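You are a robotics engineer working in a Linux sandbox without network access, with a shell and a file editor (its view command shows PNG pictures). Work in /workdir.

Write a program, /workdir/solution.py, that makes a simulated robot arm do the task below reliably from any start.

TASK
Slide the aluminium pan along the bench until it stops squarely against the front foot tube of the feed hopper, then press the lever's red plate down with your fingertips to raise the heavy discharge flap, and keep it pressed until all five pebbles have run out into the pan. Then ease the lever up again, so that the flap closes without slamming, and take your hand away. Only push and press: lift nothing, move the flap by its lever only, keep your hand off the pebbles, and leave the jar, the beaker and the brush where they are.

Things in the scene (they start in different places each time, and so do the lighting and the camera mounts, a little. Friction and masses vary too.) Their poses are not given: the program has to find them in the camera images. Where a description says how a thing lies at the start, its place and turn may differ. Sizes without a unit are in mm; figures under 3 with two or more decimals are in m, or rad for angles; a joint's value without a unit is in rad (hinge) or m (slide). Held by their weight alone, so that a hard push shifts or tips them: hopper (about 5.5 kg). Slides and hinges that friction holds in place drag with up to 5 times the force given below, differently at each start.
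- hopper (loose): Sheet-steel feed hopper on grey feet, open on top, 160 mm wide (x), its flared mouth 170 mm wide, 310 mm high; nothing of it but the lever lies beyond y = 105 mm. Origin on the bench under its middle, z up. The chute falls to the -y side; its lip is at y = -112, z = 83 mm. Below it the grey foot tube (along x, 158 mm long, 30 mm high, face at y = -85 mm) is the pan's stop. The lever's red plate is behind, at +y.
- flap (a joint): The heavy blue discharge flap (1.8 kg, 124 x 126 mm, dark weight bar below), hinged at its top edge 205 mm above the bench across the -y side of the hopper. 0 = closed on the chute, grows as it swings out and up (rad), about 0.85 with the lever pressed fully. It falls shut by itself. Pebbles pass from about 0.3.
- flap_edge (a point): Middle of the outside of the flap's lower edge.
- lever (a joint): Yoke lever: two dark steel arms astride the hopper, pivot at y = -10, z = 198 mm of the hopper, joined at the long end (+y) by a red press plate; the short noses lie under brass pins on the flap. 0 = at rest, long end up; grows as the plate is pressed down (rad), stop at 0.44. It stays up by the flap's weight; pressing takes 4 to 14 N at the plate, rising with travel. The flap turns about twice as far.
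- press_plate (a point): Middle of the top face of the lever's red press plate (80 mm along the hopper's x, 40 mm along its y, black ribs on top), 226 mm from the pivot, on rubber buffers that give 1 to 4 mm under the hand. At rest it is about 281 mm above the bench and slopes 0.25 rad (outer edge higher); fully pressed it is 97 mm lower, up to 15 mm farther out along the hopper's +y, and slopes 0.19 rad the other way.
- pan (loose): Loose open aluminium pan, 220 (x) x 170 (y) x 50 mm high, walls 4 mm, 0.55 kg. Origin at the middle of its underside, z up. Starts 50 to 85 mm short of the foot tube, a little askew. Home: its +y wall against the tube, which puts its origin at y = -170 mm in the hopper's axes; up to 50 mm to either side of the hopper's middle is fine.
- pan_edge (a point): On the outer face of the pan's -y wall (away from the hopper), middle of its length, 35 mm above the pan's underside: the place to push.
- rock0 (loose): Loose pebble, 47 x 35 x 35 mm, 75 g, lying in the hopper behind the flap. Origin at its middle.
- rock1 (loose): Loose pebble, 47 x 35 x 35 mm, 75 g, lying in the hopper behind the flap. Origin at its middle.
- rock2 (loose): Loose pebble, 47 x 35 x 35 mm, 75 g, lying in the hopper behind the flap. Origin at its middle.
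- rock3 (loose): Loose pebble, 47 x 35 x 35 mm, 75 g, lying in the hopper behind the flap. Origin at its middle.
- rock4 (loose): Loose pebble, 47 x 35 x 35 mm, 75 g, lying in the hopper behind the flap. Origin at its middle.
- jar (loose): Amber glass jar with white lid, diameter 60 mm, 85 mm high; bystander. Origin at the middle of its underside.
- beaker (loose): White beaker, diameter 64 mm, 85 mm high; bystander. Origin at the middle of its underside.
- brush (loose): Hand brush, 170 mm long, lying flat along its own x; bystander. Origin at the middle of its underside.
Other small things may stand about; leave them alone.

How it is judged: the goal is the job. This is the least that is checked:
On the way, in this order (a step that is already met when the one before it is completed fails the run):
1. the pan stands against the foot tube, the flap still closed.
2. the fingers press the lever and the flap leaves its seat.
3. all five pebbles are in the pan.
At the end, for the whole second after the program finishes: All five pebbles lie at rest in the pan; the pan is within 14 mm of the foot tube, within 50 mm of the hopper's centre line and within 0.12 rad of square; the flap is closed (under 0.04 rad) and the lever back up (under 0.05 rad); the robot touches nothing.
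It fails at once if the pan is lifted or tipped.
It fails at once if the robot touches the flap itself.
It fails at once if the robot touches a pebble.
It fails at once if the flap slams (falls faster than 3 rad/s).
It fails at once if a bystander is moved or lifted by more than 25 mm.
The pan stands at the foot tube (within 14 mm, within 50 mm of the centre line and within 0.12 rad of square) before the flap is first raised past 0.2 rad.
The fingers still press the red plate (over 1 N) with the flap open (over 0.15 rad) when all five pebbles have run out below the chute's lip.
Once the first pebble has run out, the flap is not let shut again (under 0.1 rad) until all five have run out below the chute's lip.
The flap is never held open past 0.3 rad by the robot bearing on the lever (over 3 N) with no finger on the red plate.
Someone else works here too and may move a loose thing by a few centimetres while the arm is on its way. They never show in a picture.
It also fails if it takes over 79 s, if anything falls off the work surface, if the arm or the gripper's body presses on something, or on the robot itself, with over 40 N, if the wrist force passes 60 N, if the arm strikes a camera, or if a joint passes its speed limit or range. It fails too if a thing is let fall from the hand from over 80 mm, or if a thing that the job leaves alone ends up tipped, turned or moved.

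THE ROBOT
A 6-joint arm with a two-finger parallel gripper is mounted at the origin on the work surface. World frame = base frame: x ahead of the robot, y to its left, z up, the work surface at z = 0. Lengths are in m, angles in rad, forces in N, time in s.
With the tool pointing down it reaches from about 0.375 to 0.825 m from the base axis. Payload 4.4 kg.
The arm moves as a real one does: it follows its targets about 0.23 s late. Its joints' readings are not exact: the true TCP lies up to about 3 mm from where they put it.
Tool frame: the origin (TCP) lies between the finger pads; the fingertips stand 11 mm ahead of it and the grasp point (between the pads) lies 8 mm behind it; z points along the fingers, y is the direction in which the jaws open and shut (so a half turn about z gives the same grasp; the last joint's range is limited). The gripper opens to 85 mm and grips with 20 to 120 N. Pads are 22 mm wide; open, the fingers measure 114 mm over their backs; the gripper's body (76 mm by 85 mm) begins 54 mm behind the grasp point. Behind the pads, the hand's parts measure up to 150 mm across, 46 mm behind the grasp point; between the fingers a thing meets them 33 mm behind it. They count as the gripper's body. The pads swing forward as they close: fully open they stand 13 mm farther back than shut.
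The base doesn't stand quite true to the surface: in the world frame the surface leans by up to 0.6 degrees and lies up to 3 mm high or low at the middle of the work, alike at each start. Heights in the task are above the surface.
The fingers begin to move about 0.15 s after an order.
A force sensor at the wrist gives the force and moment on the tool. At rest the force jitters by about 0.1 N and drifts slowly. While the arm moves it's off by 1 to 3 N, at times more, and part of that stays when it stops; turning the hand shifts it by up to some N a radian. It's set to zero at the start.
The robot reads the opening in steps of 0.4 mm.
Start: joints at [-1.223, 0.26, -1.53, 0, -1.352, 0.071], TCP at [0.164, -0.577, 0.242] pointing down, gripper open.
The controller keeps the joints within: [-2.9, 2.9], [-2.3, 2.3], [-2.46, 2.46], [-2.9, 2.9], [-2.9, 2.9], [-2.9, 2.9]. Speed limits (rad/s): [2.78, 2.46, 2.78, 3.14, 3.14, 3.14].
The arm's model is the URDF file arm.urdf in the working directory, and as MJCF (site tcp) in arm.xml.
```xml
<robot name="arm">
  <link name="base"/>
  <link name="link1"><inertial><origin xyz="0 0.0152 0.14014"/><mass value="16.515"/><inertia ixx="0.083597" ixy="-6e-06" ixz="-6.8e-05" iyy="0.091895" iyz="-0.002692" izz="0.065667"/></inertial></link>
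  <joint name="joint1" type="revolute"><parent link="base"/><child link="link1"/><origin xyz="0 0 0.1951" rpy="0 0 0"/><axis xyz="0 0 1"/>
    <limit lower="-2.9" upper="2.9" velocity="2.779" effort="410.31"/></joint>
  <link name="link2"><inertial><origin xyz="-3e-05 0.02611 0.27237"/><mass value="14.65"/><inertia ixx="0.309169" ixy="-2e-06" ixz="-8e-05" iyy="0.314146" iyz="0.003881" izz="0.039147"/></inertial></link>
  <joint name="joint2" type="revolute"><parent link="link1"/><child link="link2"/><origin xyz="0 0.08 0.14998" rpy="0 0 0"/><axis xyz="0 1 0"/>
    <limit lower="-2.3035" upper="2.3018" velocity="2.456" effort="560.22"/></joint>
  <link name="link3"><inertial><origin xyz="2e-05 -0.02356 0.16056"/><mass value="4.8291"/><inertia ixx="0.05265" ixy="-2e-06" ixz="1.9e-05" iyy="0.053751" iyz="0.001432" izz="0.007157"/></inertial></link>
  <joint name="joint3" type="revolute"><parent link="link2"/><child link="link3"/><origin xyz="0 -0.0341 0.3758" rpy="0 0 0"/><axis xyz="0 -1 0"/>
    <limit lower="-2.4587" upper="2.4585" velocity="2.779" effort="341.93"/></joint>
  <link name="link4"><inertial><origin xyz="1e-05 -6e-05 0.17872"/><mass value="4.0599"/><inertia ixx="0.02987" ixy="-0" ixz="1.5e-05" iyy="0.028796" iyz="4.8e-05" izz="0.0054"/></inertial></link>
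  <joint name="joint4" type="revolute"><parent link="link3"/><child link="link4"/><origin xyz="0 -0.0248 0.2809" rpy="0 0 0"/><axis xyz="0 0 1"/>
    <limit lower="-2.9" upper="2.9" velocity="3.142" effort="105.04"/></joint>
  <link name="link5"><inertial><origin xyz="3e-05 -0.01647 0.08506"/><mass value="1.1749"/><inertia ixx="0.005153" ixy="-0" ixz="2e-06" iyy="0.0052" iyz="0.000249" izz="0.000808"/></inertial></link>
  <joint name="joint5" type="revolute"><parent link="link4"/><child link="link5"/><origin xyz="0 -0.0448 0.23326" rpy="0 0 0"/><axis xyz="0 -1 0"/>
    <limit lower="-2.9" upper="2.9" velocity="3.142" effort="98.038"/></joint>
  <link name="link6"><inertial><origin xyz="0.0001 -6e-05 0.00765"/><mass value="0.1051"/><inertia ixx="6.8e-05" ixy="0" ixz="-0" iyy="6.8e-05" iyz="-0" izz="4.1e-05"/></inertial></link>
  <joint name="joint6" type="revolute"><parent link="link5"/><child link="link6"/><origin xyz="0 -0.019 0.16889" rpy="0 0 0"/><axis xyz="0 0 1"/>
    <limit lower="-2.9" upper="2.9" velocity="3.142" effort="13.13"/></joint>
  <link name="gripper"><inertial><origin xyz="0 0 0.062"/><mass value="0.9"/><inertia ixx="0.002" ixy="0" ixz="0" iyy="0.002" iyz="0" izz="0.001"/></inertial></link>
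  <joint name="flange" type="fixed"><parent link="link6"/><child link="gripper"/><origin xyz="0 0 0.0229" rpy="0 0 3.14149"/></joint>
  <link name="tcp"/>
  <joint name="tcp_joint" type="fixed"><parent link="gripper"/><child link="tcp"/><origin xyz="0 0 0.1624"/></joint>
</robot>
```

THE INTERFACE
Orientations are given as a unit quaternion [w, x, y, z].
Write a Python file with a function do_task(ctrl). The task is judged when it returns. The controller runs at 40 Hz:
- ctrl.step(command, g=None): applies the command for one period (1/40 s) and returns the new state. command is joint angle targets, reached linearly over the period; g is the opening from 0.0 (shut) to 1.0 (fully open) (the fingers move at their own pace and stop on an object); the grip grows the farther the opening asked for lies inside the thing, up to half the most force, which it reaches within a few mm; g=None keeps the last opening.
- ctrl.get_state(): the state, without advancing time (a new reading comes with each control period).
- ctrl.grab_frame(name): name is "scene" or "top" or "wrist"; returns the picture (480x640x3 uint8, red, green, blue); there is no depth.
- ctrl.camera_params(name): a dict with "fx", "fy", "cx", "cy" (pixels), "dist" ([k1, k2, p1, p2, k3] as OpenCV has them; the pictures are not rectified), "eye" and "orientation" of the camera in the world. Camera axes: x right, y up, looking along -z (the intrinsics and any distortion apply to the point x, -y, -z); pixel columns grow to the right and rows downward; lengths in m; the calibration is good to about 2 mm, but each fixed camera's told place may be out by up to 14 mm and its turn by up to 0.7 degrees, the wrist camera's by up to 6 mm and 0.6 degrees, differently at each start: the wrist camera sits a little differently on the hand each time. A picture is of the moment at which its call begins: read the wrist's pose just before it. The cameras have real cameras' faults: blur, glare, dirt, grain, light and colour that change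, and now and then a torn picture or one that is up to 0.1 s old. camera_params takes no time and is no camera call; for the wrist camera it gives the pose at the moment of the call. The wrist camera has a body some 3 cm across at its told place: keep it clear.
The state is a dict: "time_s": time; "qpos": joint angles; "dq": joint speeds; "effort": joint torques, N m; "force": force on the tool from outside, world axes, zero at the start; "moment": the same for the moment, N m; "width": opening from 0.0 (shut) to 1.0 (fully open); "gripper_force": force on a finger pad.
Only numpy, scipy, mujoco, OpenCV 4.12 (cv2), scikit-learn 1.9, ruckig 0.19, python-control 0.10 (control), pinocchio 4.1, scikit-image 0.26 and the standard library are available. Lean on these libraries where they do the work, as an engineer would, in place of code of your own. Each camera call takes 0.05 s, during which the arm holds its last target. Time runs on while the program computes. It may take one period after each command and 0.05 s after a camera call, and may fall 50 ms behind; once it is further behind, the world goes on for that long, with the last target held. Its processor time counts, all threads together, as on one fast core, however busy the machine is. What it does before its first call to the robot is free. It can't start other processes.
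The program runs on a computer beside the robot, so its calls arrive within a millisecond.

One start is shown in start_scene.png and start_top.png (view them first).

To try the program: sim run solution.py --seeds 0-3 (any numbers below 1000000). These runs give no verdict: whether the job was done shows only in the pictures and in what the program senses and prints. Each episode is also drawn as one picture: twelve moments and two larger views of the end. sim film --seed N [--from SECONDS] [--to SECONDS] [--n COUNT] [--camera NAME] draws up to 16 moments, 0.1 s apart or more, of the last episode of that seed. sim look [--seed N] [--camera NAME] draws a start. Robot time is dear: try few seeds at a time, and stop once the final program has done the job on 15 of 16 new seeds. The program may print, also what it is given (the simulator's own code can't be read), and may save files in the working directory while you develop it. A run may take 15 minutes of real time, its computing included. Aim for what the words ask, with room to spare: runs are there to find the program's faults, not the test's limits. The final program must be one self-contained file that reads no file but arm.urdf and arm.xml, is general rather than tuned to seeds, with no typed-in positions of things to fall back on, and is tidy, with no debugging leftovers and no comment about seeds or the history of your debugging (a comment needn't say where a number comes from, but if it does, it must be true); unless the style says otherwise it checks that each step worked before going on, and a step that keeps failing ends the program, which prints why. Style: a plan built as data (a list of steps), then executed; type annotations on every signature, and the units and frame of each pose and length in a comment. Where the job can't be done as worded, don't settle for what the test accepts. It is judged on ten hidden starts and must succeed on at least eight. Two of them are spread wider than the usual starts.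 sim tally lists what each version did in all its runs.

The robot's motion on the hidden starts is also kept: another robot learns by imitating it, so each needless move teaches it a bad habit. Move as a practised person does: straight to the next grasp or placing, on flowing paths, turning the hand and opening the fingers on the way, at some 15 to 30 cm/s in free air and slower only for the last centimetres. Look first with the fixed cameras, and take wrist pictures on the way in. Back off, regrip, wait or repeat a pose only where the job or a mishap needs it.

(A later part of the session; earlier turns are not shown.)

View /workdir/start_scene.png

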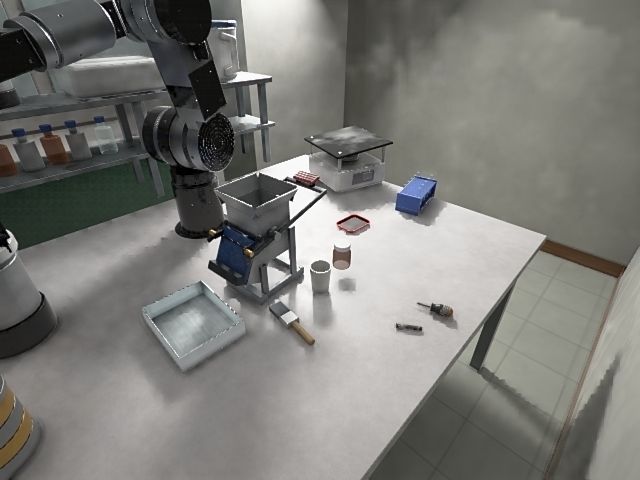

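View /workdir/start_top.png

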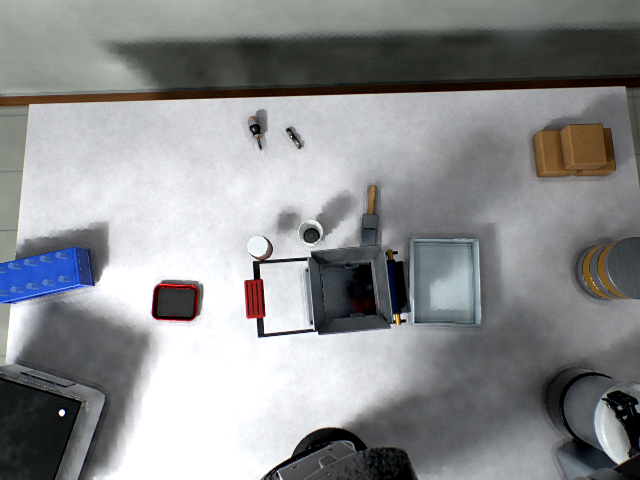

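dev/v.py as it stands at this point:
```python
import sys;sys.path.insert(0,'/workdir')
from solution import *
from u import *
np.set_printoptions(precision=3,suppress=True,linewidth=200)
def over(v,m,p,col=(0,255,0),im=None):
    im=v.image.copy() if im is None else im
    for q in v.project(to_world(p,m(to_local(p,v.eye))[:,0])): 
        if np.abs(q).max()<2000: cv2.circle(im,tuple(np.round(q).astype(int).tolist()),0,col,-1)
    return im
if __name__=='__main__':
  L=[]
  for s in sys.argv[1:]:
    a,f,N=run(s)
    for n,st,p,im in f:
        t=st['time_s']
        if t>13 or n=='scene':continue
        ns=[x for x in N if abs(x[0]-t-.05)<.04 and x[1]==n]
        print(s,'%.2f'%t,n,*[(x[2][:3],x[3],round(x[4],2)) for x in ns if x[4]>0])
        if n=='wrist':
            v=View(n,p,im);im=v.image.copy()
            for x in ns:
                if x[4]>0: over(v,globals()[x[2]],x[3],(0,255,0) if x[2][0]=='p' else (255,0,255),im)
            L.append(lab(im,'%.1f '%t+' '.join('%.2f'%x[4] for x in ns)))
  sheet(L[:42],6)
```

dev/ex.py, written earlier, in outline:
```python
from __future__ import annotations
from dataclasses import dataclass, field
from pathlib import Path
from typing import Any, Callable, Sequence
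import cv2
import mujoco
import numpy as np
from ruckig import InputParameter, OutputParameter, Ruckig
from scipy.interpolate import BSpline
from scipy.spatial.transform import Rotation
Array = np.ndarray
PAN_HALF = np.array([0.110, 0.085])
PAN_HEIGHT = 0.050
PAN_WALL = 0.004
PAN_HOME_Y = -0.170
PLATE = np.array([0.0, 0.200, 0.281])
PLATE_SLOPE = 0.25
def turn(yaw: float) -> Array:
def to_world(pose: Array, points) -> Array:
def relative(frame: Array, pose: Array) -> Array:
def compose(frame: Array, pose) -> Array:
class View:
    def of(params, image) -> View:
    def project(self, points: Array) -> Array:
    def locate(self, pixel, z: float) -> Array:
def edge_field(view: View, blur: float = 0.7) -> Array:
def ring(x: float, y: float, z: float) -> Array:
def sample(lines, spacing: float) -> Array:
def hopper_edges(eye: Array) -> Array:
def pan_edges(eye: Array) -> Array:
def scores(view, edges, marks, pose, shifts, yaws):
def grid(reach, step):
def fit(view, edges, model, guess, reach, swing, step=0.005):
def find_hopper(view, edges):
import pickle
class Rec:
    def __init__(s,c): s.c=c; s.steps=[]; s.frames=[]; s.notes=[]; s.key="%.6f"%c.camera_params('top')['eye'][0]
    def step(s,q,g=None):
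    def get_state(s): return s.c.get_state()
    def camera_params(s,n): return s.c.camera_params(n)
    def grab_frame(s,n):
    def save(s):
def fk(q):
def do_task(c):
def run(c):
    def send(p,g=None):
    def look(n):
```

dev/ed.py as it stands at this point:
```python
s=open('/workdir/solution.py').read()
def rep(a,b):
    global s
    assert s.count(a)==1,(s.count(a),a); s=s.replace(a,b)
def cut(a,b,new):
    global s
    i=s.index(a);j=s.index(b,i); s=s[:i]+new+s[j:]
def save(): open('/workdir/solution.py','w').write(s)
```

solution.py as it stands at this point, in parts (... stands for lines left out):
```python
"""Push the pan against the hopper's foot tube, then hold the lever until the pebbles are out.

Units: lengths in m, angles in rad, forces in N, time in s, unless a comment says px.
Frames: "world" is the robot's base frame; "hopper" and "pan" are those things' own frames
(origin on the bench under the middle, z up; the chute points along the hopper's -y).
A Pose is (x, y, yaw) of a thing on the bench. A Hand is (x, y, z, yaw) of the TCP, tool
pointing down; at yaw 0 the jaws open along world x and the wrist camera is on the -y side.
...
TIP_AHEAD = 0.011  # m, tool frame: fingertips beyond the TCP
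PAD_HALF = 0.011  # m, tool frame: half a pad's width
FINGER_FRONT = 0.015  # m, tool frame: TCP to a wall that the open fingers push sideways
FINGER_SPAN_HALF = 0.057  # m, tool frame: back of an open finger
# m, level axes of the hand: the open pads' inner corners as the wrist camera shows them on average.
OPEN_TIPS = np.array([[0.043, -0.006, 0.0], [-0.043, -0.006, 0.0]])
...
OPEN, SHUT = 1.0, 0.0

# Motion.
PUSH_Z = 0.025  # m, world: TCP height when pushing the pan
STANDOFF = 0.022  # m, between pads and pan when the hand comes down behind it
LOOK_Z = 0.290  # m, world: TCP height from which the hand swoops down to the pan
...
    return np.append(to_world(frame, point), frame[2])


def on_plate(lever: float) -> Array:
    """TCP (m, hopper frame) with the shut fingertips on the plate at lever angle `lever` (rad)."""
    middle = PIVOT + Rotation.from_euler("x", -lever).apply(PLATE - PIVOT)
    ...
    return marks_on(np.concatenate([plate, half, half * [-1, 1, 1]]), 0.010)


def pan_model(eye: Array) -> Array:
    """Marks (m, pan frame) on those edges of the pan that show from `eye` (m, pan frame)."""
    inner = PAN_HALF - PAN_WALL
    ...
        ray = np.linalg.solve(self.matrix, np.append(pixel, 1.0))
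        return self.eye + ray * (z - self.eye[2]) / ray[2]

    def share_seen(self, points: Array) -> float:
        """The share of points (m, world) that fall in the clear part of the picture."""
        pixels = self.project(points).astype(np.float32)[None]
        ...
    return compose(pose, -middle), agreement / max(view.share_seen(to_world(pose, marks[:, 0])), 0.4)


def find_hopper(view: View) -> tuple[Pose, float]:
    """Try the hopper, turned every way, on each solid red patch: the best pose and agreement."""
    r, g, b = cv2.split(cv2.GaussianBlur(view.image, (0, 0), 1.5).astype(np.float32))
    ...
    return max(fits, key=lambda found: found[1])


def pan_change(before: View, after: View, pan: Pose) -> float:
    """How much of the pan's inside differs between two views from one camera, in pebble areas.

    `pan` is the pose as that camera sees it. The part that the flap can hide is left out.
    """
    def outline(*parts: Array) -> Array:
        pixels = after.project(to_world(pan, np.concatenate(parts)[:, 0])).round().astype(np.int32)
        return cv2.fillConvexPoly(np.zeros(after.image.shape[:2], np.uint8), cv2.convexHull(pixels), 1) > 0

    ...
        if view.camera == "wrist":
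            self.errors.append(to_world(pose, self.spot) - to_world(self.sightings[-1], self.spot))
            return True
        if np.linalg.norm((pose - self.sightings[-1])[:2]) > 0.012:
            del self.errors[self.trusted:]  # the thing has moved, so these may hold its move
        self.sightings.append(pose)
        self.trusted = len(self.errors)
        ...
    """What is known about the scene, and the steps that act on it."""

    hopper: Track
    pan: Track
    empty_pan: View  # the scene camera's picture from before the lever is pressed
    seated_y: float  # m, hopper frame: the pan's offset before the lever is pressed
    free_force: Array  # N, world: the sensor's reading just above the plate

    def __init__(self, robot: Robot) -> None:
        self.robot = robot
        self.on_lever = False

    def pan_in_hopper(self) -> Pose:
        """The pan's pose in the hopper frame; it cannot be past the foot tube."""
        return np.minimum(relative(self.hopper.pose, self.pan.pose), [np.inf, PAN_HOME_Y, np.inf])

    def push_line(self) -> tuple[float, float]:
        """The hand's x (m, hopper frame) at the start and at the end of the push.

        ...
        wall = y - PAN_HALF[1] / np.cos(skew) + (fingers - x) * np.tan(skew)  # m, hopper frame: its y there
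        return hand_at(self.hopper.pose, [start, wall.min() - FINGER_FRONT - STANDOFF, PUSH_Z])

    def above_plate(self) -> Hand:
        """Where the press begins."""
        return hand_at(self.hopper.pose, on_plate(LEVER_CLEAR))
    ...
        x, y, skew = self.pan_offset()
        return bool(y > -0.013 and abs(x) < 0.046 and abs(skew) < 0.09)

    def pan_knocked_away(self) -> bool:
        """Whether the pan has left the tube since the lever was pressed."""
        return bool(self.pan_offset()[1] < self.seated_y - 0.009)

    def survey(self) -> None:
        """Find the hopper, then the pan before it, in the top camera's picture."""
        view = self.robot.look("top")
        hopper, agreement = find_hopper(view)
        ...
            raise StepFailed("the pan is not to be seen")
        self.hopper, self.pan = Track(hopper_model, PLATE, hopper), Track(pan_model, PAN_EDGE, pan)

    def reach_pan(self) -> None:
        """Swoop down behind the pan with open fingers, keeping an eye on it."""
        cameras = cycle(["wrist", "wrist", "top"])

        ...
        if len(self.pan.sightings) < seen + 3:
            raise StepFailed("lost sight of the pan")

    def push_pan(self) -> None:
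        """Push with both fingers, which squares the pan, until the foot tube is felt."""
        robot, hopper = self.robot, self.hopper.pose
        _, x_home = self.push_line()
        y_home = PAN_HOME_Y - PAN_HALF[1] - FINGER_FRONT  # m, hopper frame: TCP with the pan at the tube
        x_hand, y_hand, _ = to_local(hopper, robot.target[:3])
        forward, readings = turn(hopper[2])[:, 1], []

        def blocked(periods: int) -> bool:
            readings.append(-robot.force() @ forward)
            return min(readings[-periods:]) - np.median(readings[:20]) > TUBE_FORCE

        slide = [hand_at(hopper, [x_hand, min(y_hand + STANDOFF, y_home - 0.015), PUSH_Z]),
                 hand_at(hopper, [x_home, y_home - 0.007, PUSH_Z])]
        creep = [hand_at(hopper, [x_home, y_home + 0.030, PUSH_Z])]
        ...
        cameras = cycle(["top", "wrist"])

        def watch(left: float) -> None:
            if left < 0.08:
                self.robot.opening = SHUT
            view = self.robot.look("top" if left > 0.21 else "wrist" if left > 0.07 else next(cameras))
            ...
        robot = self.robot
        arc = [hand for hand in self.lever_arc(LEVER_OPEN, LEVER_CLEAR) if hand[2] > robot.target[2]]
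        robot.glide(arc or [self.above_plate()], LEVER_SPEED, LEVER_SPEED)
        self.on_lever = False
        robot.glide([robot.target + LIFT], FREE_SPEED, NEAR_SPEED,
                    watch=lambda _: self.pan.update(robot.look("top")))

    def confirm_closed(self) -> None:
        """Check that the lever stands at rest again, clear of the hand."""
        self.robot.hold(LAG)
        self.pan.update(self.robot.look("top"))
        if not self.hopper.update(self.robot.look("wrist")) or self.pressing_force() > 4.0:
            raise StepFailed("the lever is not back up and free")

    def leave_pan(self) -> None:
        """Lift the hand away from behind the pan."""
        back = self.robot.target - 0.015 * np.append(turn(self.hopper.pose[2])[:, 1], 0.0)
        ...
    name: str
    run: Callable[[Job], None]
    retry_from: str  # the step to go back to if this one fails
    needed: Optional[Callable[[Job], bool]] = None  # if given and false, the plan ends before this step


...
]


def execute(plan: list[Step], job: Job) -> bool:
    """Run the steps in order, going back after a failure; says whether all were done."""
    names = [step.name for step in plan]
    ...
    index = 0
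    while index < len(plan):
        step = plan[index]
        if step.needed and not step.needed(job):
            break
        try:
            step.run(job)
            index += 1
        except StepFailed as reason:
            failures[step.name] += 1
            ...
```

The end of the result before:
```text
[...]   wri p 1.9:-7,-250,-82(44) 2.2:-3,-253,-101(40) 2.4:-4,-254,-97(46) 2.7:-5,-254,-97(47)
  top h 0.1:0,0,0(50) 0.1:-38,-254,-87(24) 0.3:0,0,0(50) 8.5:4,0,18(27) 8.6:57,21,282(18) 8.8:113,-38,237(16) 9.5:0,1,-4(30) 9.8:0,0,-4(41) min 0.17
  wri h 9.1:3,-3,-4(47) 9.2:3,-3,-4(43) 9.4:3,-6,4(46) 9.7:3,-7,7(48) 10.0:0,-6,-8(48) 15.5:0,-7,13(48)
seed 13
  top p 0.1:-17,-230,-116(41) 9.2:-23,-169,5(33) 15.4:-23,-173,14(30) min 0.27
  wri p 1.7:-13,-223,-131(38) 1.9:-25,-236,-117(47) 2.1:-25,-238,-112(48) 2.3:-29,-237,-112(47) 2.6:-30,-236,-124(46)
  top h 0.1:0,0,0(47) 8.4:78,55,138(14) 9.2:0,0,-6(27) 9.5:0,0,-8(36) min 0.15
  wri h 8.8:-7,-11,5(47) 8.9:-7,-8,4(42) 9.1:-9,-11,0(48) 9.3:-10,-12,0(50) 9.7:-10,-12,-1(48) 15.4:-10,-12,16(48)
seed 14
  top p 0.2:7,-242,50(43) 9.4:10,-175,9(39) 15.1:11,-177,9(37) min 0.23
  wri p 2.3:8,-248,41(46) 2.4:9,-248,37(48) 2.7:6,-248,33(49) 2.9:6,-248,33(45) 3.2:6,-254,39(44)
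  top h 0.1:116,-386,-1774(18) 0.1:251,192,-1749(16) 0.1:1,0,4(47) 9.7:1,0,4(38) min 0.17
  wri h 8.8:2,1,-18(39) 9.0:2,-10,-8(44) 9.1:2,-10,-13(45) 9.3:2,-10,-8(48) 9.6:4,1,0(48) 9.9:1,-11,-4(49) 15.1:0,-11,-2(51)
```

```bash
cd /workdir/dev; cat > e7.py <<'E'
from v import *
from ex import fk
L=[]
for s in sys.argv[1:]:
    a,f,N=run(s);E=[]
    for n,st,p,im in f:
        if n!='wrist' or st['width']<.95:continue
        v=View(n,p,im);x,R=fk(st['qpos']);hd=np.r_[x,Rotation.from_matrix(R@TOOL_DOWN.T).as_rotvec()[2]]
        e=mount_error(v,hd);E.append('-' if e is None else '%.0f,%.0f'%tuple(e[:2]*1e3))
    print(s,*E)
    h=np.median([x[3] for x in N if x[1]=='top' and x[2][0]=='h' and x[4]>.3],0);T=[x for x in f if x[0]=='top']
    for n,st,p,im in(T[0],T[-1]):
        c=proj(p,to_world(h,[.07,-.01,.1]));im=cv2.getRectSubPix(im,(320,240),tuple(c.round()));L.append(lab((255*(im/im.max())**.7).astype('u1'),s))
    L.append(cv2.pyrDown([x for x in f if x[0]=='wrist'][-2][3]))
sheet(L,6)
E
python3 e7.py 4 5 6 7 8 9 10 11 12 13 14
```

View /workdir/dev/z.png

```text
4 -0,-4 -0,-4 -0,-4 -0,-4 0,-5 - - - -1,-3 -
5 -1,-7 -1,-7 -2,-6 -2,-7 -1,-7 - - - - -
6 -1,2 -1,1 -1,2 -1,2 - - - - - -
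7 2,1 2,1 2,0 2,0 2,-0 - - - - -
8 2,1 2,1 2,1 2,1 3,1 3,3 - 2,3 3,3 2,3
9 -2,-0 -2,-0 -2,0 -2,-0 -2,1 - - - - -2,2
10 4,1 4,1 3,2 3,1 4,1 - - - 4,4 4,3
11 -1,3 -1,3 -1,3 -2,3 -1,3 -2,4 -2,4 -2,4 -2,4 -2,3
12 1,-0 1,-1 - - - - - - - -
13 -3,1 -3,1 -3,1 -3,1 -3,1 -2,1 -2,1 -2,1 -3,1 -3,1
14 - - - - - - - - - -
```

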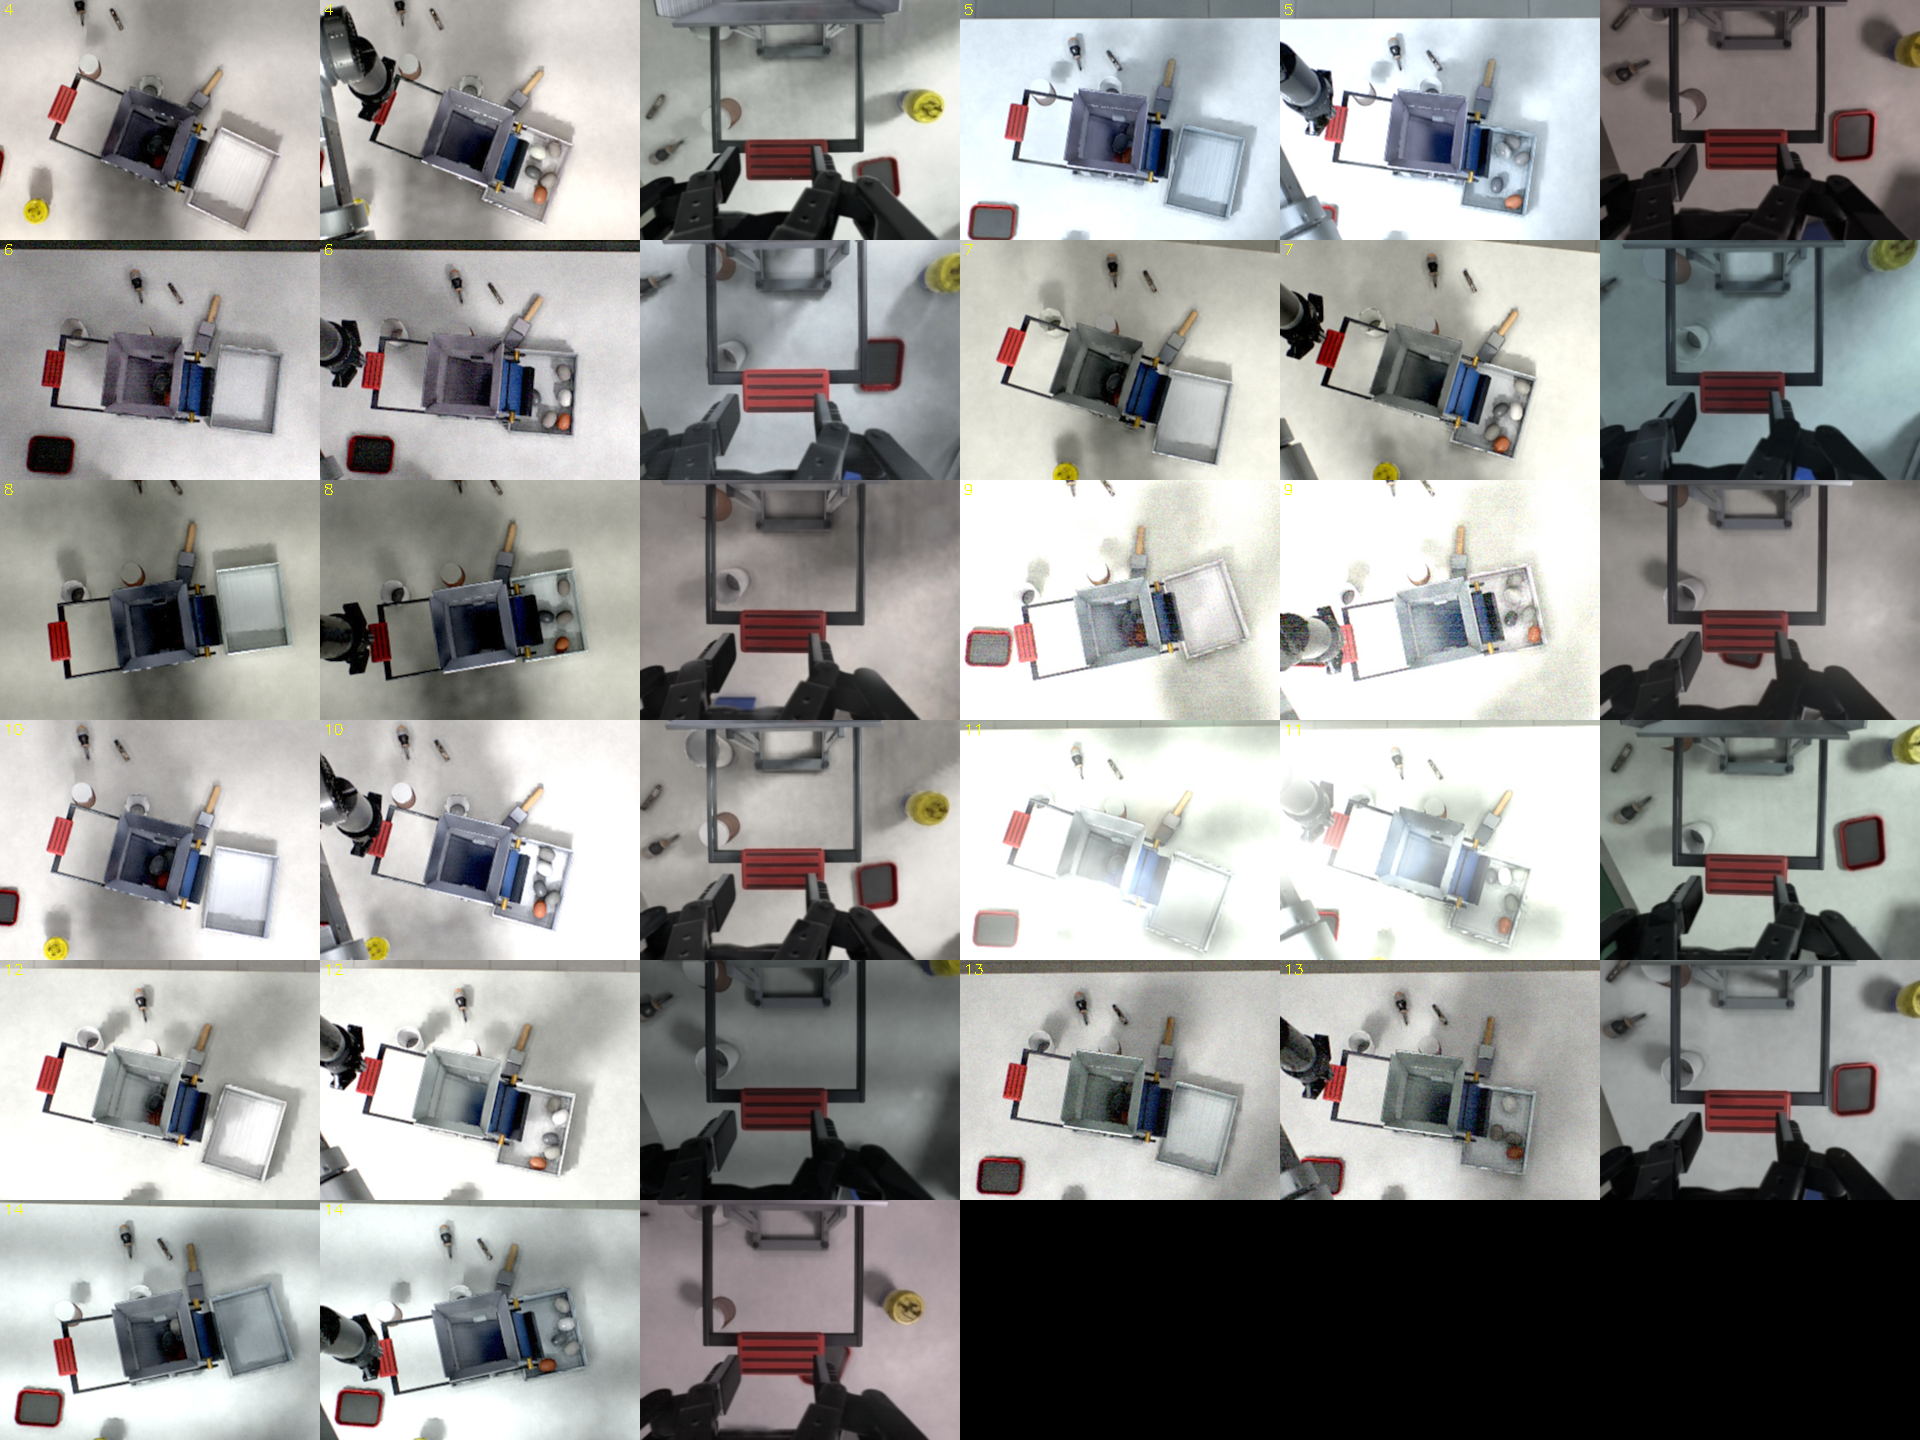

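```bash
cd /workdir/dev; cat > e8.py <<'E'
from v import *
def rect(v,h,z=.02):
    X,Y=np.meshgrid(np.arange(.34,.02,-.001),np.arange(0,-.32,-.001),indexing='ij')
    uv=v.project(to_world(h,np.stack([X,Y,X*0+z],-1))).astype('f4');im=cv2.remap(v.image,uv,None,cv2.INTER_CUBIC);im=cv2.normalize(im,None,0,255,cv2.NORM_MINMAX)
    im[230,::4]=(255,0,0);im[210,::8]=(255,255,0);im[::4,85]=(255,0,0);return im
if __name__=='__main__':
  L=[]
  for s in sys.argv[1:]:
    a,f,N=run(s);h=np.median([x[3] for x in N if x[1]=='top' and x[2][0]=='h' and x[4]>.3],0);T=[x for x in f if x[0]=='top']
    k=max(i for i,x in enumerate(T) if x[1]['time_s']<4.2)
    for n,st,p,im in(T[0],T[k],T[-1]):L.append(lab(rect(View(n,p,im),h),'%s t%.1f'%(s,st['time_s'])))
    print(s,[round(x[2]['width'],2) for x in a if x[2]['time_s']>8 and x[2]['force'][2]>4][0])
  sheet(L,6)
E
python3 e8.py 0 2 4 6 7 8 9 10 12 14
```

View /workdir/dev/z.png

```text
0 -0.0
2 -0.0
4 -0.0
6 -0.0
7 -0.0
8 -0.0
9 -0.0
10 -0.0
12 -0.0
14 -0.0
```

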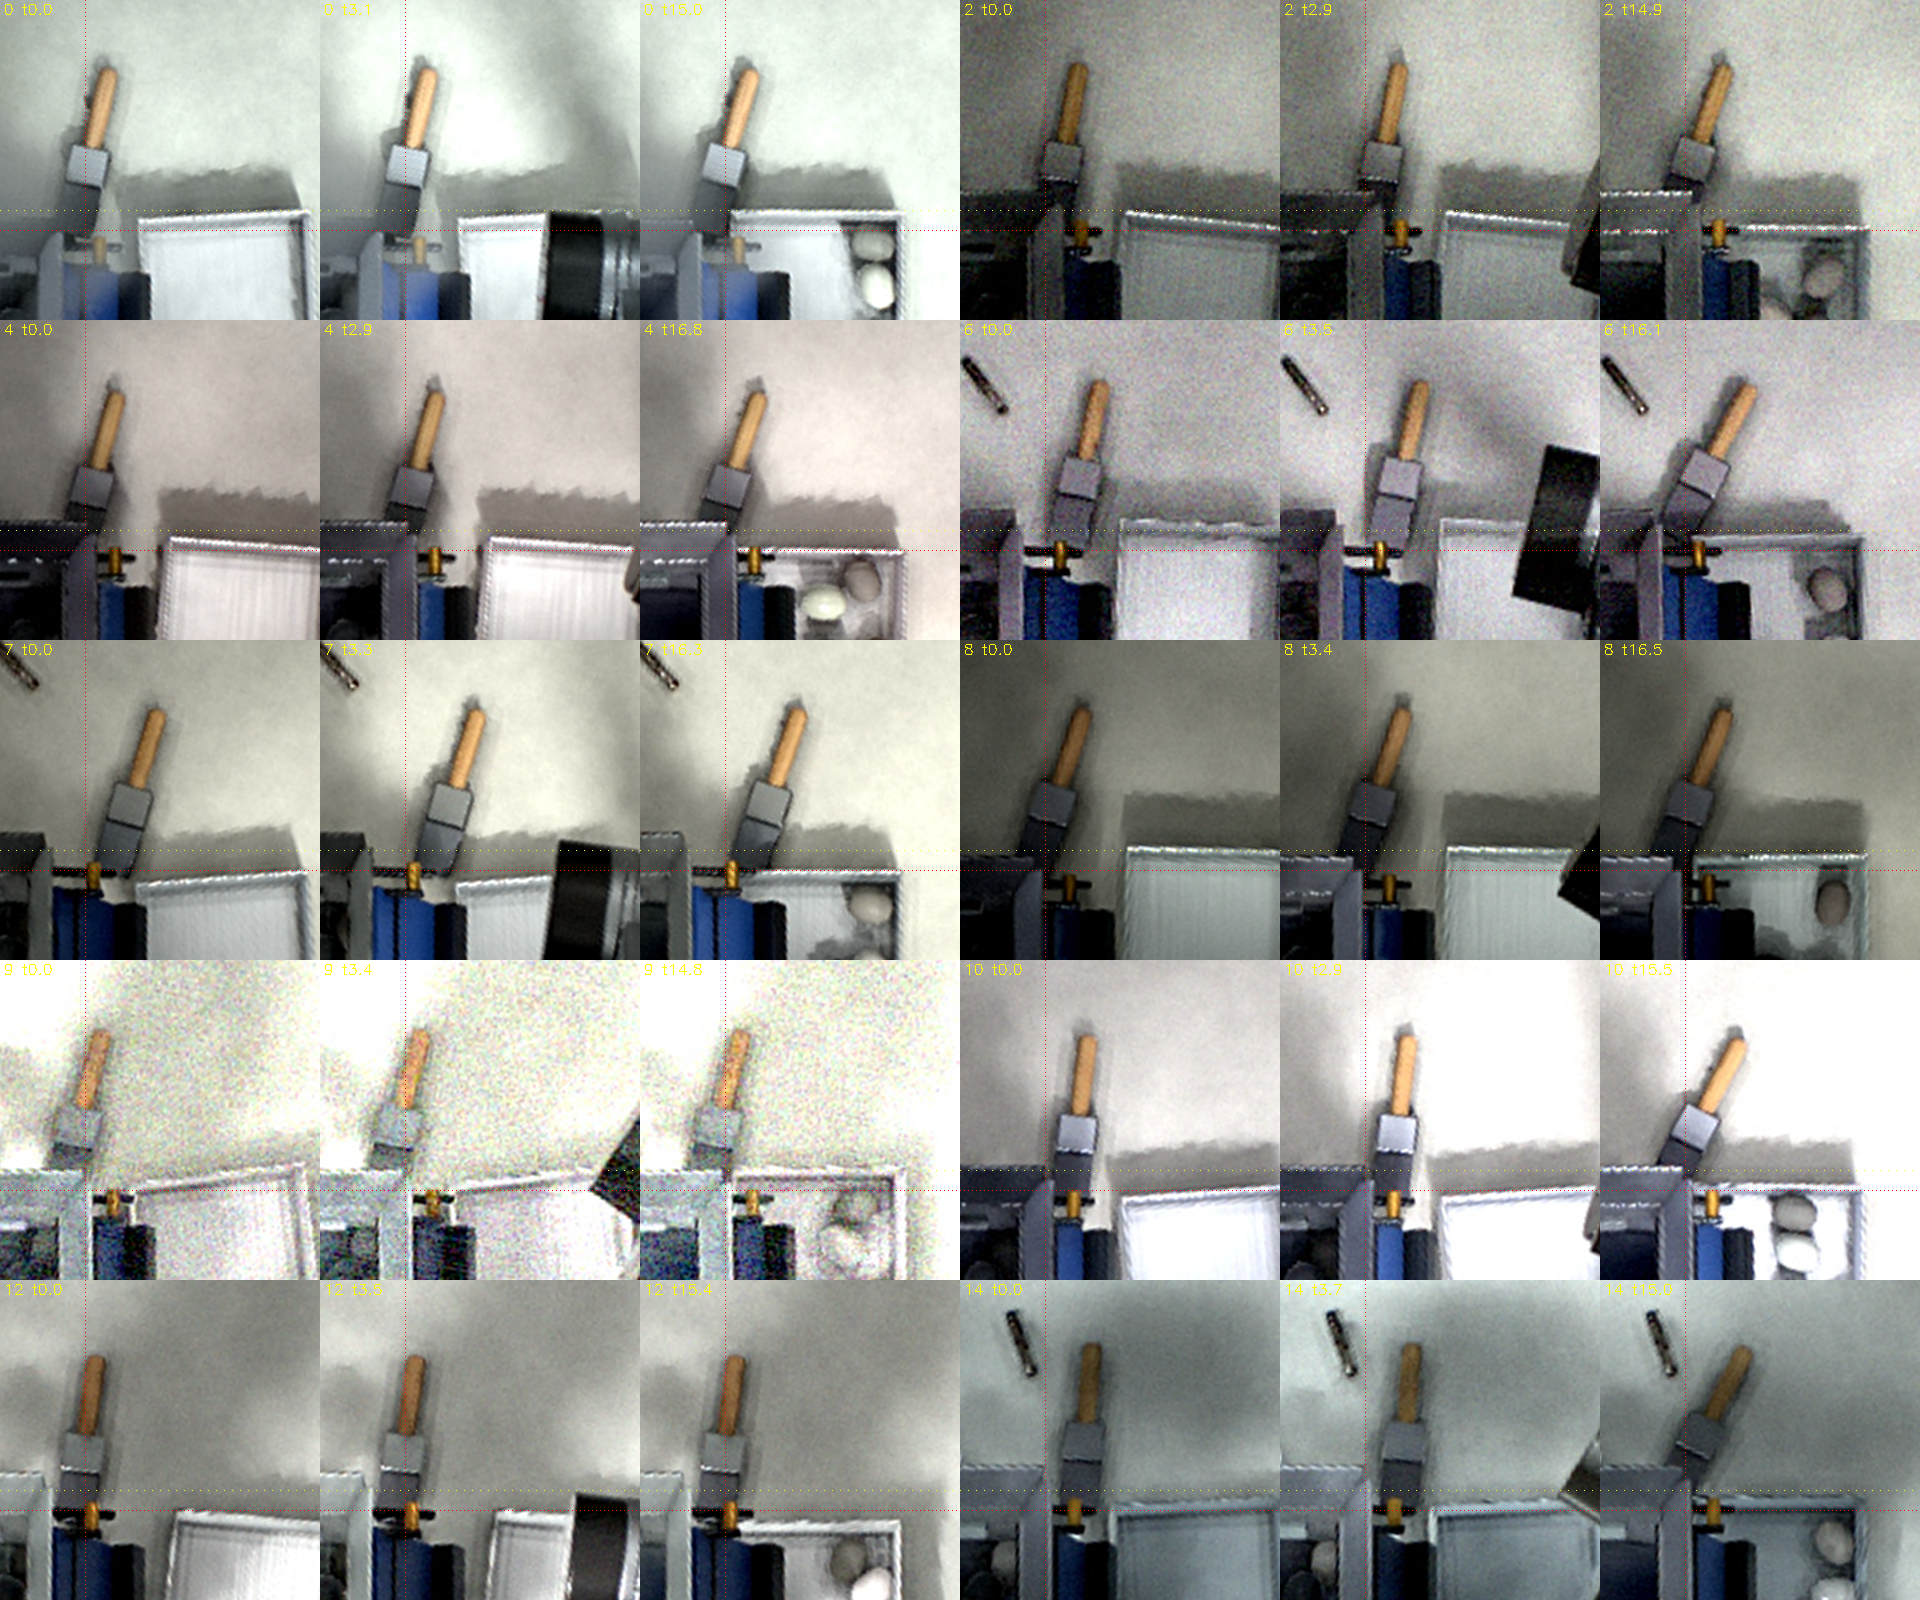

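```bash
cd /workdir/dev; python3 - <<'E'
from ed import *
rep('''Frames: "world" is the robot's base frame; "hopper" and "pan" are those things' own frames
(origin on the bench under the middle, z up; the chute points along the hopper's -y).''','''Frames: "world" is the robot's base frame; "hopper", "pan" and "brush" are those things' own
frames (origin on the bench under the middle, z up; the chute points along the hopper's -y).''')
rep('''are out.

Units''','''are out.

If the brush lies in the pan's way, or the pan is far off centre, the pan is pushed aside first.

Units''')
rep('# Robot.\n','''# Brush: m, brush frame, handle toward +x; the edges of its +y half.
BRUSH_HALF = np.array([
    [[0.008, 0.010, 0.012], [0.082, 0.010, 0.012]],  # handle, side
    [[0.085, 0.000, 0.012], [0.085, 0.008, 0.012]],  # handle, end
    [[-0.085, 0.020, 0.018], [0.007, 0.020, 0.018]],  # head, side
    [[0.007, 0.000, 0.020], [0.007, 0.020, 0.020]],  # ferrule, handle end
    [[-0.030, 0.000, 0.020], [-0.030, 0.020, 0.020]],  # ferrule, bristle end
    [[-0.085, 0.000, 0.018], [-0.085, 0.020, 0.018]],  # bristles, end
])
BRUSH_HANDLE = np.array([0.046, 0.0, 0.015])
BRUSH_ROOM = 0.015  # m, wanted between the brush and the passing pan

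# Robot.
''')
rep('PIVOT = ','PAN_ASIDE = 0.037  # the farthest off centre the pan is put or left\nPIVOT = ')
rep('FINGER_SPAN_HALF = ','JAW_HALF = 0.0425  # m, tool frame: pad of an open finger\nFINGER_SPAN_HALF = ')
rep('PUSH_Z = 0.025','PUSH_Z = 0.027')
rep('LOOK_Z = ','HOP_Z = 0.095  # m, world: TCP height for hopping over the pan\nLOOK_Z = ')
rep('''def pan_model(''','''def brush_model(eye: Array) -> Array:
    """Marks (m, brush frame) on the brush's outline and ferrule; alike for any `eye` above."""
    return marks_on(np.concatenate([BRUSH_HALF, BRUSH_HALF * [1, -1, 1]]), 0.006)


def pan_model(''')
cut('def find_hopper','def pan_change','''def find_on_patches(view: View, model: Model, spot: Array, patches: Array) -> tuple[Pose, float]:
    """Try a thing, turned every way, with `spot` (m, its frame) on each large patch of a mask."""
    _, _, stats, centres = cv2.connectedComponentsWithStats(patches)
    under_spot = spot * [1, 1, 0]
    marks = model(view.eye) - under_spot
    fits = [(np.zeros(3), 0.0)]
    for patch in 1 + np.argsort(-stats[1:, cv2.CC_STAT_AREA])[:8]:
        pose, _ = search(view, marks, view.locate(centres[patch], spot[2]) * [1, 1, 0], 0.02, np.pi, 0.005)
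        fits.append(fit(view, model, compose(pose, -under_spot), 0.01, 0.1))
    return max(fits, key=lambda found: found[1])


def solid(mask: Array, width: int) -> Array:
    """The parts of a mask that are at least `width` (px) across."""
    return cv2.morphologyEx(mask.astype(np.uint8), cv2.MORPH_OPEN, np.ones((width, width), np.uint8))


def find_hopper(view: View) -> tuple[Pose, float]:
    """The hopper's pose, found from its red plate, and the fit's agreement."""
    r, g, b = cv2.split(cv2.GaussianBlur(view.image, (0, 0), 1.5).astype(np.float32))
    red = (r - np.maximum(g, b) - np.abs(g - b)) / (r + 20) > 0.09
    return find_on_patches(view, hopper_model, PLATE, solid(red, 9))


def find_brush(view: View, pan: Pose) -> tuple[Pose, float]:
    """The pose of a brush near the pan, found from its wooden handle, and the fit's agreement."""
    near = view.outline(to_world(pan, rectangle(PAN_HALF + 0.22, 0.0)[:, 0]))
    colour = cv2.GaussianBlur(view.image, (0, 0), 1.2).astype(np.float32) + 20
    r, g, b = cv2.split(colour / np.median(colour[near], axis=0))
    wood = near & (r > 1.13 * b) & (r > g) & (g > b)
    return find_on_patches(view, brush_model, BRUSH_HANDLE, solid(wood, 4))


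''')
rep('    def share_seen','''    def outline(self, points: Array) -> Array:
        """Mask of the convex hull of points (m, world)."""
        hull = cv2.convexHull(self.project(points).round().astype(np.int32))
        return cv2.fillConvexPoly(np.zeros(self.image.shape[:2], np.uint8), hull, 1) > 0

    def share_seen''')
cut('        pixels = after.project(to_world(pan','\n    flap = [','        return after.outline(to_world(pan, np.concatenate(parts)[:, 0]))\n')
rep('''        if np.linalg.norm((pose - self.sightings[-1])[:2]) > 0.012:
            del''','''        if np.linalg.norm((pose - self.sightings[-1])[:2]) > 0.008:
            marks = self.model(to_local(pose, view.eye))
            if search(view, marks, self.sightings[-1], 0.002, 0.015, 0.001)[1] > 0.8 * agreement:
                return False  # the old place fits about as well: a neighbouring edge, not a move
            del''')
rep('''    pan: Track
''','''    pan: Track
    brush: Optional[Track]  # None if it is not near the pan
''')
rep('''        self.on_lever = False

    def pan_in''','''        self.side = 0.0  # +1 or -1: the pan is to be pushed aside from that side (hopper x) first
        self.on_lever = False
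        self.knocked_away = False  # the pebbles have driven the pan off the tube

    def pan_in''')
cut('    def push_line','    def above_plate','''    def sidestep(self) -> float:
        """How far (m, hopper x) the pan must move to miss the brush and end up under the chute."""
        x, y, skew = relative(self.hopper.seen, self.pan.seen)
        # m, hopper frame: x of the middles of its rear and front walls; it squares up about the rear one.
        rear, front = x + PAN_HALF[1] * np.sin(skew), x - PAN_HALF[1] * np.sin(skew)
        shift = 0.0 if abs(rear) < PAN_ASIDE + 0.003 else -rear / 2
        if self.brush is None:
            return shift
        brush = to_local(self.hopper.seen, to_world(self.brush.seen, brush_model(np.zeros(3))[:, 0]))
        passed = brush[(brush[:, 1] > y - PAN_HALF[1]) & (brush[:, 1] < PAN_HOME_Y + PAN_HALF[1] + 0.008), 0]
        if not len(passed):
            return shift
        side = np.sign(passed.mean())
        room = (side * passed).min() - BRUSH_ROOM - PAN_HALF[0] - max(side * rear, side * front)
        return side * min(side * shift, max(room, -PAN_ASIDE - side * rear))

    def choose_side(self, tolerance: float) -> None:
        """Decide whether, and from where, to push the pan aside: not for less than `tolerance` (m)."""
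        shift = self.sidestep()
        self.side = -np.sign(shift) if abs(shift) > tolerance else 0.0

    def beside_pan(self) -> Hand:
        """Where the push aside begins: fingers astride a side wall, the outer pad STANDOFF from it."""
        x, y, skew = self.pan_in_hopper()
        wall = PAN_HALF[0] / np.cos(skew) + PAD_HALF * abs(np.tan(skew))  # m from its middle
        y = min(y, PAN_HOME_Y - 0.045)  # keeps the hand clear of the flap
        return hand_at(self.hopper.pose, [x + self.side * (wall + STANDOFF - JAW_HALF), y, PUSH_Z])

    def behind_pan(self) -> Hand:
        """Where the push home begins: square to the hopper, the nearer finger STANDOFF from the pan."""
        pan = self.pan_in_hopper()
        x, y, _ = to_world(pan, PAN_EDGE)  # m, hopper frame
        y -= FINGER_SPAN_HALF * abs(np.tan(pan[2])) + FINGER_FRONT + STANDOFF
        return hand_at(self.hopper.pose, [x, y, PUSH_Z])

''')
cut('    def pan_knocked_away','    def survey','')
rep('"""Find the hopper, then the pan before it, in the top camera\'s picture."""','"""Find the hopper, the pan before it and the brush in the top camera\'s picture."""')
cut('\n    def reach_pan','    def push_pan','''        brush, agreement = find_brush(view, pan)
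        self.brush = Track(brush_model, BRUSH_HANDLE, brush) if agreement >= GOOD_FIT["top"] else None
        self.choose_side(0.006)

    def descend(self, goal: Callable[[], Hand]) -> None:
        """Swoop down to `goal` at the pan with open fingers, keeping an eye on things."""
        cameras = cycle(["wrist", "wrist", "top"])
        others = cycle([track for track in (self.hopper, self.brush) if track])

        def watch(left: float) -> None:
            wrist_sees_pan = left < 0.38 and self.robot.hand()[2] > 0.15
            view = self.robot.look(next(cameras) if wrist_sees_pan else "top")
            self.pan.update(view)
            if view.camera == "top":
                next(others).update(view)
            self.hopper.errors[0] = self.pan.error

        start, end = self.robot.target, goal()
        if start[2] < PAN_HEIGHT:  # hopping over the pan from the last push
            corners = [at_height(start, HOP_Z), at_height(end, HOP_Z)]
        elif to_local(self.hopper.pose, start[:3])[1] > -0.2:  # coming back over the hopper
            corners = [at_height(start, CROSS_Z), hand_at(self.hopper.pose, [0.0, -0.1, CROSS_Z]),
                       at_height(end, CROSS_Z), at_height(end, HOP_Z)]
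        else:
            corners = [at_height(start + 0.25 * (end - start), LOOK_Z),
                       at_height(end, LOOK_Z), at_height(end, HOP_Z)]
        self.robot.opening = OPEN
        self.travel(corners, goal, watch)

    def reach_side(self) -> None:
        """Bring the fingers down astride the pan's side wall."""
        self.descend(self.beside_pan)

    def push_aside(self) -> None:
        """Push the side wall with the flat of one pad until the pan's way is clear."""
        robot = self.robot
        inward = -self.side * turn(self.hopper.pose[2])[:, 0]  # world
        shift = -self.side * self.sidestep()  # m, along `inward`
        if shift <= 0.0:
            return
        free = robot.force()
        stuck = robot.glide([robot.target + (STANDOFF + shift) * np.append(inward, 0.0)], PUSH_SPEED, TOUCH_SPEED,
                            stop=lambda: (free - robot.force()) @ inward > BUMP_FORCE)
        robot.glide([robot.target - 0.008 * np.append(inward, 0.0) + LIFT / 10], PUSH_SPEED, PUSH_SPEED)
        if stuck:
            raise StepFailed("the pan does not slide aside")
        self.pan.expect(self.pan.seen + shift * inward)

    def reach_pan(self) -> None:
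        """Bring the fingers down behind the pan and check that its way is clear."""
        self.descend(self.behind_pan)
        self.choose_side(0.012)
        if self.side and not self.knocked_away:
            raise StepFailed("the pan is not lined up with its way to the tube")

''')
rep('''def on_plate(''','''def at_height(hand: Hand, z: float) -> Hand:
    """`hand` moved up or down to height `z` (m, world)."""
    return np.array([hand[0], hand[1], z, hand[3]])


def on_plate(''')
rep('        _, x_home = self.push_line()\n','')
rep('        x_hand, y_hand, _ = to_local(hopper, robot.target[:3])\n','        x_home = to_local(hopper, robot.target[:3])[0]  # m, hopper frame\n')
cut('        slide = [hand_at','        creep = ','        slide = [hand_at(hopper, [x_home, y_home - 0.007, PUSH_Z])]\n')
rep('if left < 0.08:','if left < 0.14:')
rep('''not back up and free")
''','''not back up and free")
        self.knocked_away = bool(self.pan_offset()[1] < self.seated_y - 0.009)
''')
rep('"""Check that the lever stands at rest again, clear of the hand."""','"""Check that the lever stands at rest again, clear of the hand, and where the pan is."""')
cut('    needed: Optional','def execute','''    needed: Optional[Callable[[Job], bool]] = None  # if given, the step is skipped when it says no


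PLAN = [
    Step("survey", Job.survey, "survey"),
    Step("reach side", Job.reach_side, "reach side", lambda job: job.side != 0),
    Step("push aside", Job.push_aside, "reach side", lambda job: job.side != 0),
    Step("reach pan", Job.reach_pan, "reach side"),
    Step("push pan", Job.push_pan, "reach pan"),
    Step("reach plate", Job.reach_plate, "reach pan"),
    Step("press lever", Job.press_lever, "reach plate"),
    Step("await pebbles", Job.await_pebbles, "await pebbles"),
    Step("release lever", Job.release_lever, "release lever"),
    Step("confirm closed", Job.confirm_closed, "confirm closed"),
    Step("return to pan", Job.reach_pan, "return to pan", lambda job: job.knocked_away),
    Step("reseat pan", Job.push_pan, "return to pan", lambda job: job.knocked_away),
    Step("leave pan", Job.leave_pan, "leave pan", lambda job: job.knocked_away),
]


''')
rep('''        if step.needed and not step.needed(job):
            break
        try:
            step.run(job)
''','''        try:
            if step.needed is None or step.needed(job):
                step.run(job)
''')
save()
E
cat > e9.py <<'E'
from v import *
import time
L=[]
for s in range(16):
    d=load(s);o=[]
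    for im in d['top'][1][:2]:
        v=View('top',d['top'][0],im);h,a=find_hopper(v);p,b=fit(v,pan_model,compose(h,[0,-.24,0]),.09,.5);t=time.time();br,c=find_brush(v,p);t=time.time()-t
        j=Job(None);j.hopper=Track(0,0,h);j.pan=Track(0,0,p);j.brush=Track(0,0,br);o+=[relative(h,br),'%.2f shift %.0f |'%(c,j.sidestep()*1e3)]
    print(s,*o,relative(h,p),'%.2f'%t)
    c0=v.project(to_world(br,[0,0,0])).round().astype(int)-45;im=cv2.resize(v.image[c0[1]:c0[1]+90,c0[0]:c0[0]+90],None,fx=4,fy=4,interpolation=cv2.INTER_CUBIC)
    for q in v.project(to_world(br,brush_model(0)[:,0])):cv2.circle(im,tuple(((q-c0)*4+1.5).round().astype(int).tolist()),1,(0,255,0),-1)
    L.append(im[:,60:300])
sheet(L,8)
a,f,N=run(11);T=Track(pan_model,PAN_EDGE,[x[3] for x in N if x[2][0]=='p'][0])
for n,st,p,im in f:
    if n=='top' and 2<st['time_s']<3.6: print(T.update(View(n,p,im)),T.seen)
E
python3 e9.py
```

View /workdir/dev/z.png

```text
0 [ 0.188 -0.091 -0.246] 0.33 shift -43 | [ 0.188 -0.091 -0.246] 0.33 shift -43 | [ 0.015 -0.228  0.055] 0.08
1 [ 0.052 -0.071  0.009] 0.30 shift -26 | [ 0.052 -0.071  0.009] 0.29 shift -26 | [-0.009 -0.24  -0.019] 0.10
2 [ 0.19  -0.105 -0.167] 0.22 shift -40 | [ 0.19  -0.105 -0.184] 0.23 shift -39 | [ 0.01  -0.238 -0.101] 0.06
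3 [-0.006 -0.072  3.062] 0.25 shift -11 | [ 0.185 -0.097 -0.209] 0.24 shift -11 | [-0.02  -0.246 -0.074] 0.06
4 [ 0.186 -0.092 -0.24 ] 0.27 shift -40 | [ 0.185 -0.093 -0.241] 0.27 shift -38 | [ 0.007 -0.237 -0.073] 0.06
5 [ 0.188 -0.114 -0.081] 0.27 shift -5 | [ 0.189 -0.115 -0.085] 0.27 shift -5 | [-0.023 -0.246 -0.108] 0.15
6 [ 0.194 -0.124 -0.231] 0.26 shift -48 | [ 0.195 -0.125 -0.231] 0.26 shift -47 | [ 0.027 -0.235 -0.037] 0.10
7 [ 0.188 -0.131 -0.268] 0.33 shift -22 | [ 0.187 -0.132 -0.268] 0.33 shift -22 | [-0.009 -0.225  0.07 ] 0.12
8 [ 0.19  -0.095 -0.324] 0.27 shift -44 | [ 0.191 -0.094 -0.317] 0.27 shift -45 | [ 0.022 -0.241 -0.038] 0.08
9 [ 0.037 -0.077  0.004] 0.22 shift -60 | [ 0.028 -0.106  0.101] 0.19 shift -60 | [ 0.013 -0.228  0.11 ] 0.08
10 [ 0.18  -0.119 -0.118] 0.30 shift -40 | [ 0.181 -0.115 -0.07 ] 0.30 shift -39 | [ 0.001 -0.244  0.083] 0.10
11 [ 0.188 -0.121 -0.241] 0.32 shift -2 | [ 0.188 -0.121 -0.242] 0.32 shift 0 | [-0.029 -0.226 -0.059] 0.05
12 [ 0.181 -0.08  -0.139] 0.27 shift -21 | [ 0.179 -0.08  -0.128] 0.28 shift -21 | [-0.008 -0.25  -0.093] 0.10
13 [-0.043  0.026 -1.625] 0.20 shift 0 | [ 0.026 -0.048  3.235] 0.18 shift 0 | [-0.017 -0.23  -0.116] 0.10
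14 [ 0.047 -0.075 -0.033] 0.25 shift -45 | [ 0.04  -0.077  0.005] 0.25 shift -46 | [ 0.005 -0.241  0.046] 0.10
15 [ 0.183 -0.121 -0.196] 0.27 shift -36 | [ 0.182 -0.122 -0.195] 0.28 shift -36 | [ 0.003 -0.256 -0.028] 0.08
False [ 0.474 -0.114 -0.362]
False [ 0.474 -0.114 -0.362]
False [ 0.474 -0.114 -0.362]
False [ 0.474 -0.114 -0.362]
False [ 0.474 -0.114 -0.362]
False [ 0.474 -0.114 -0.362]
False [ 0.474 -0.114 -0.362]
```

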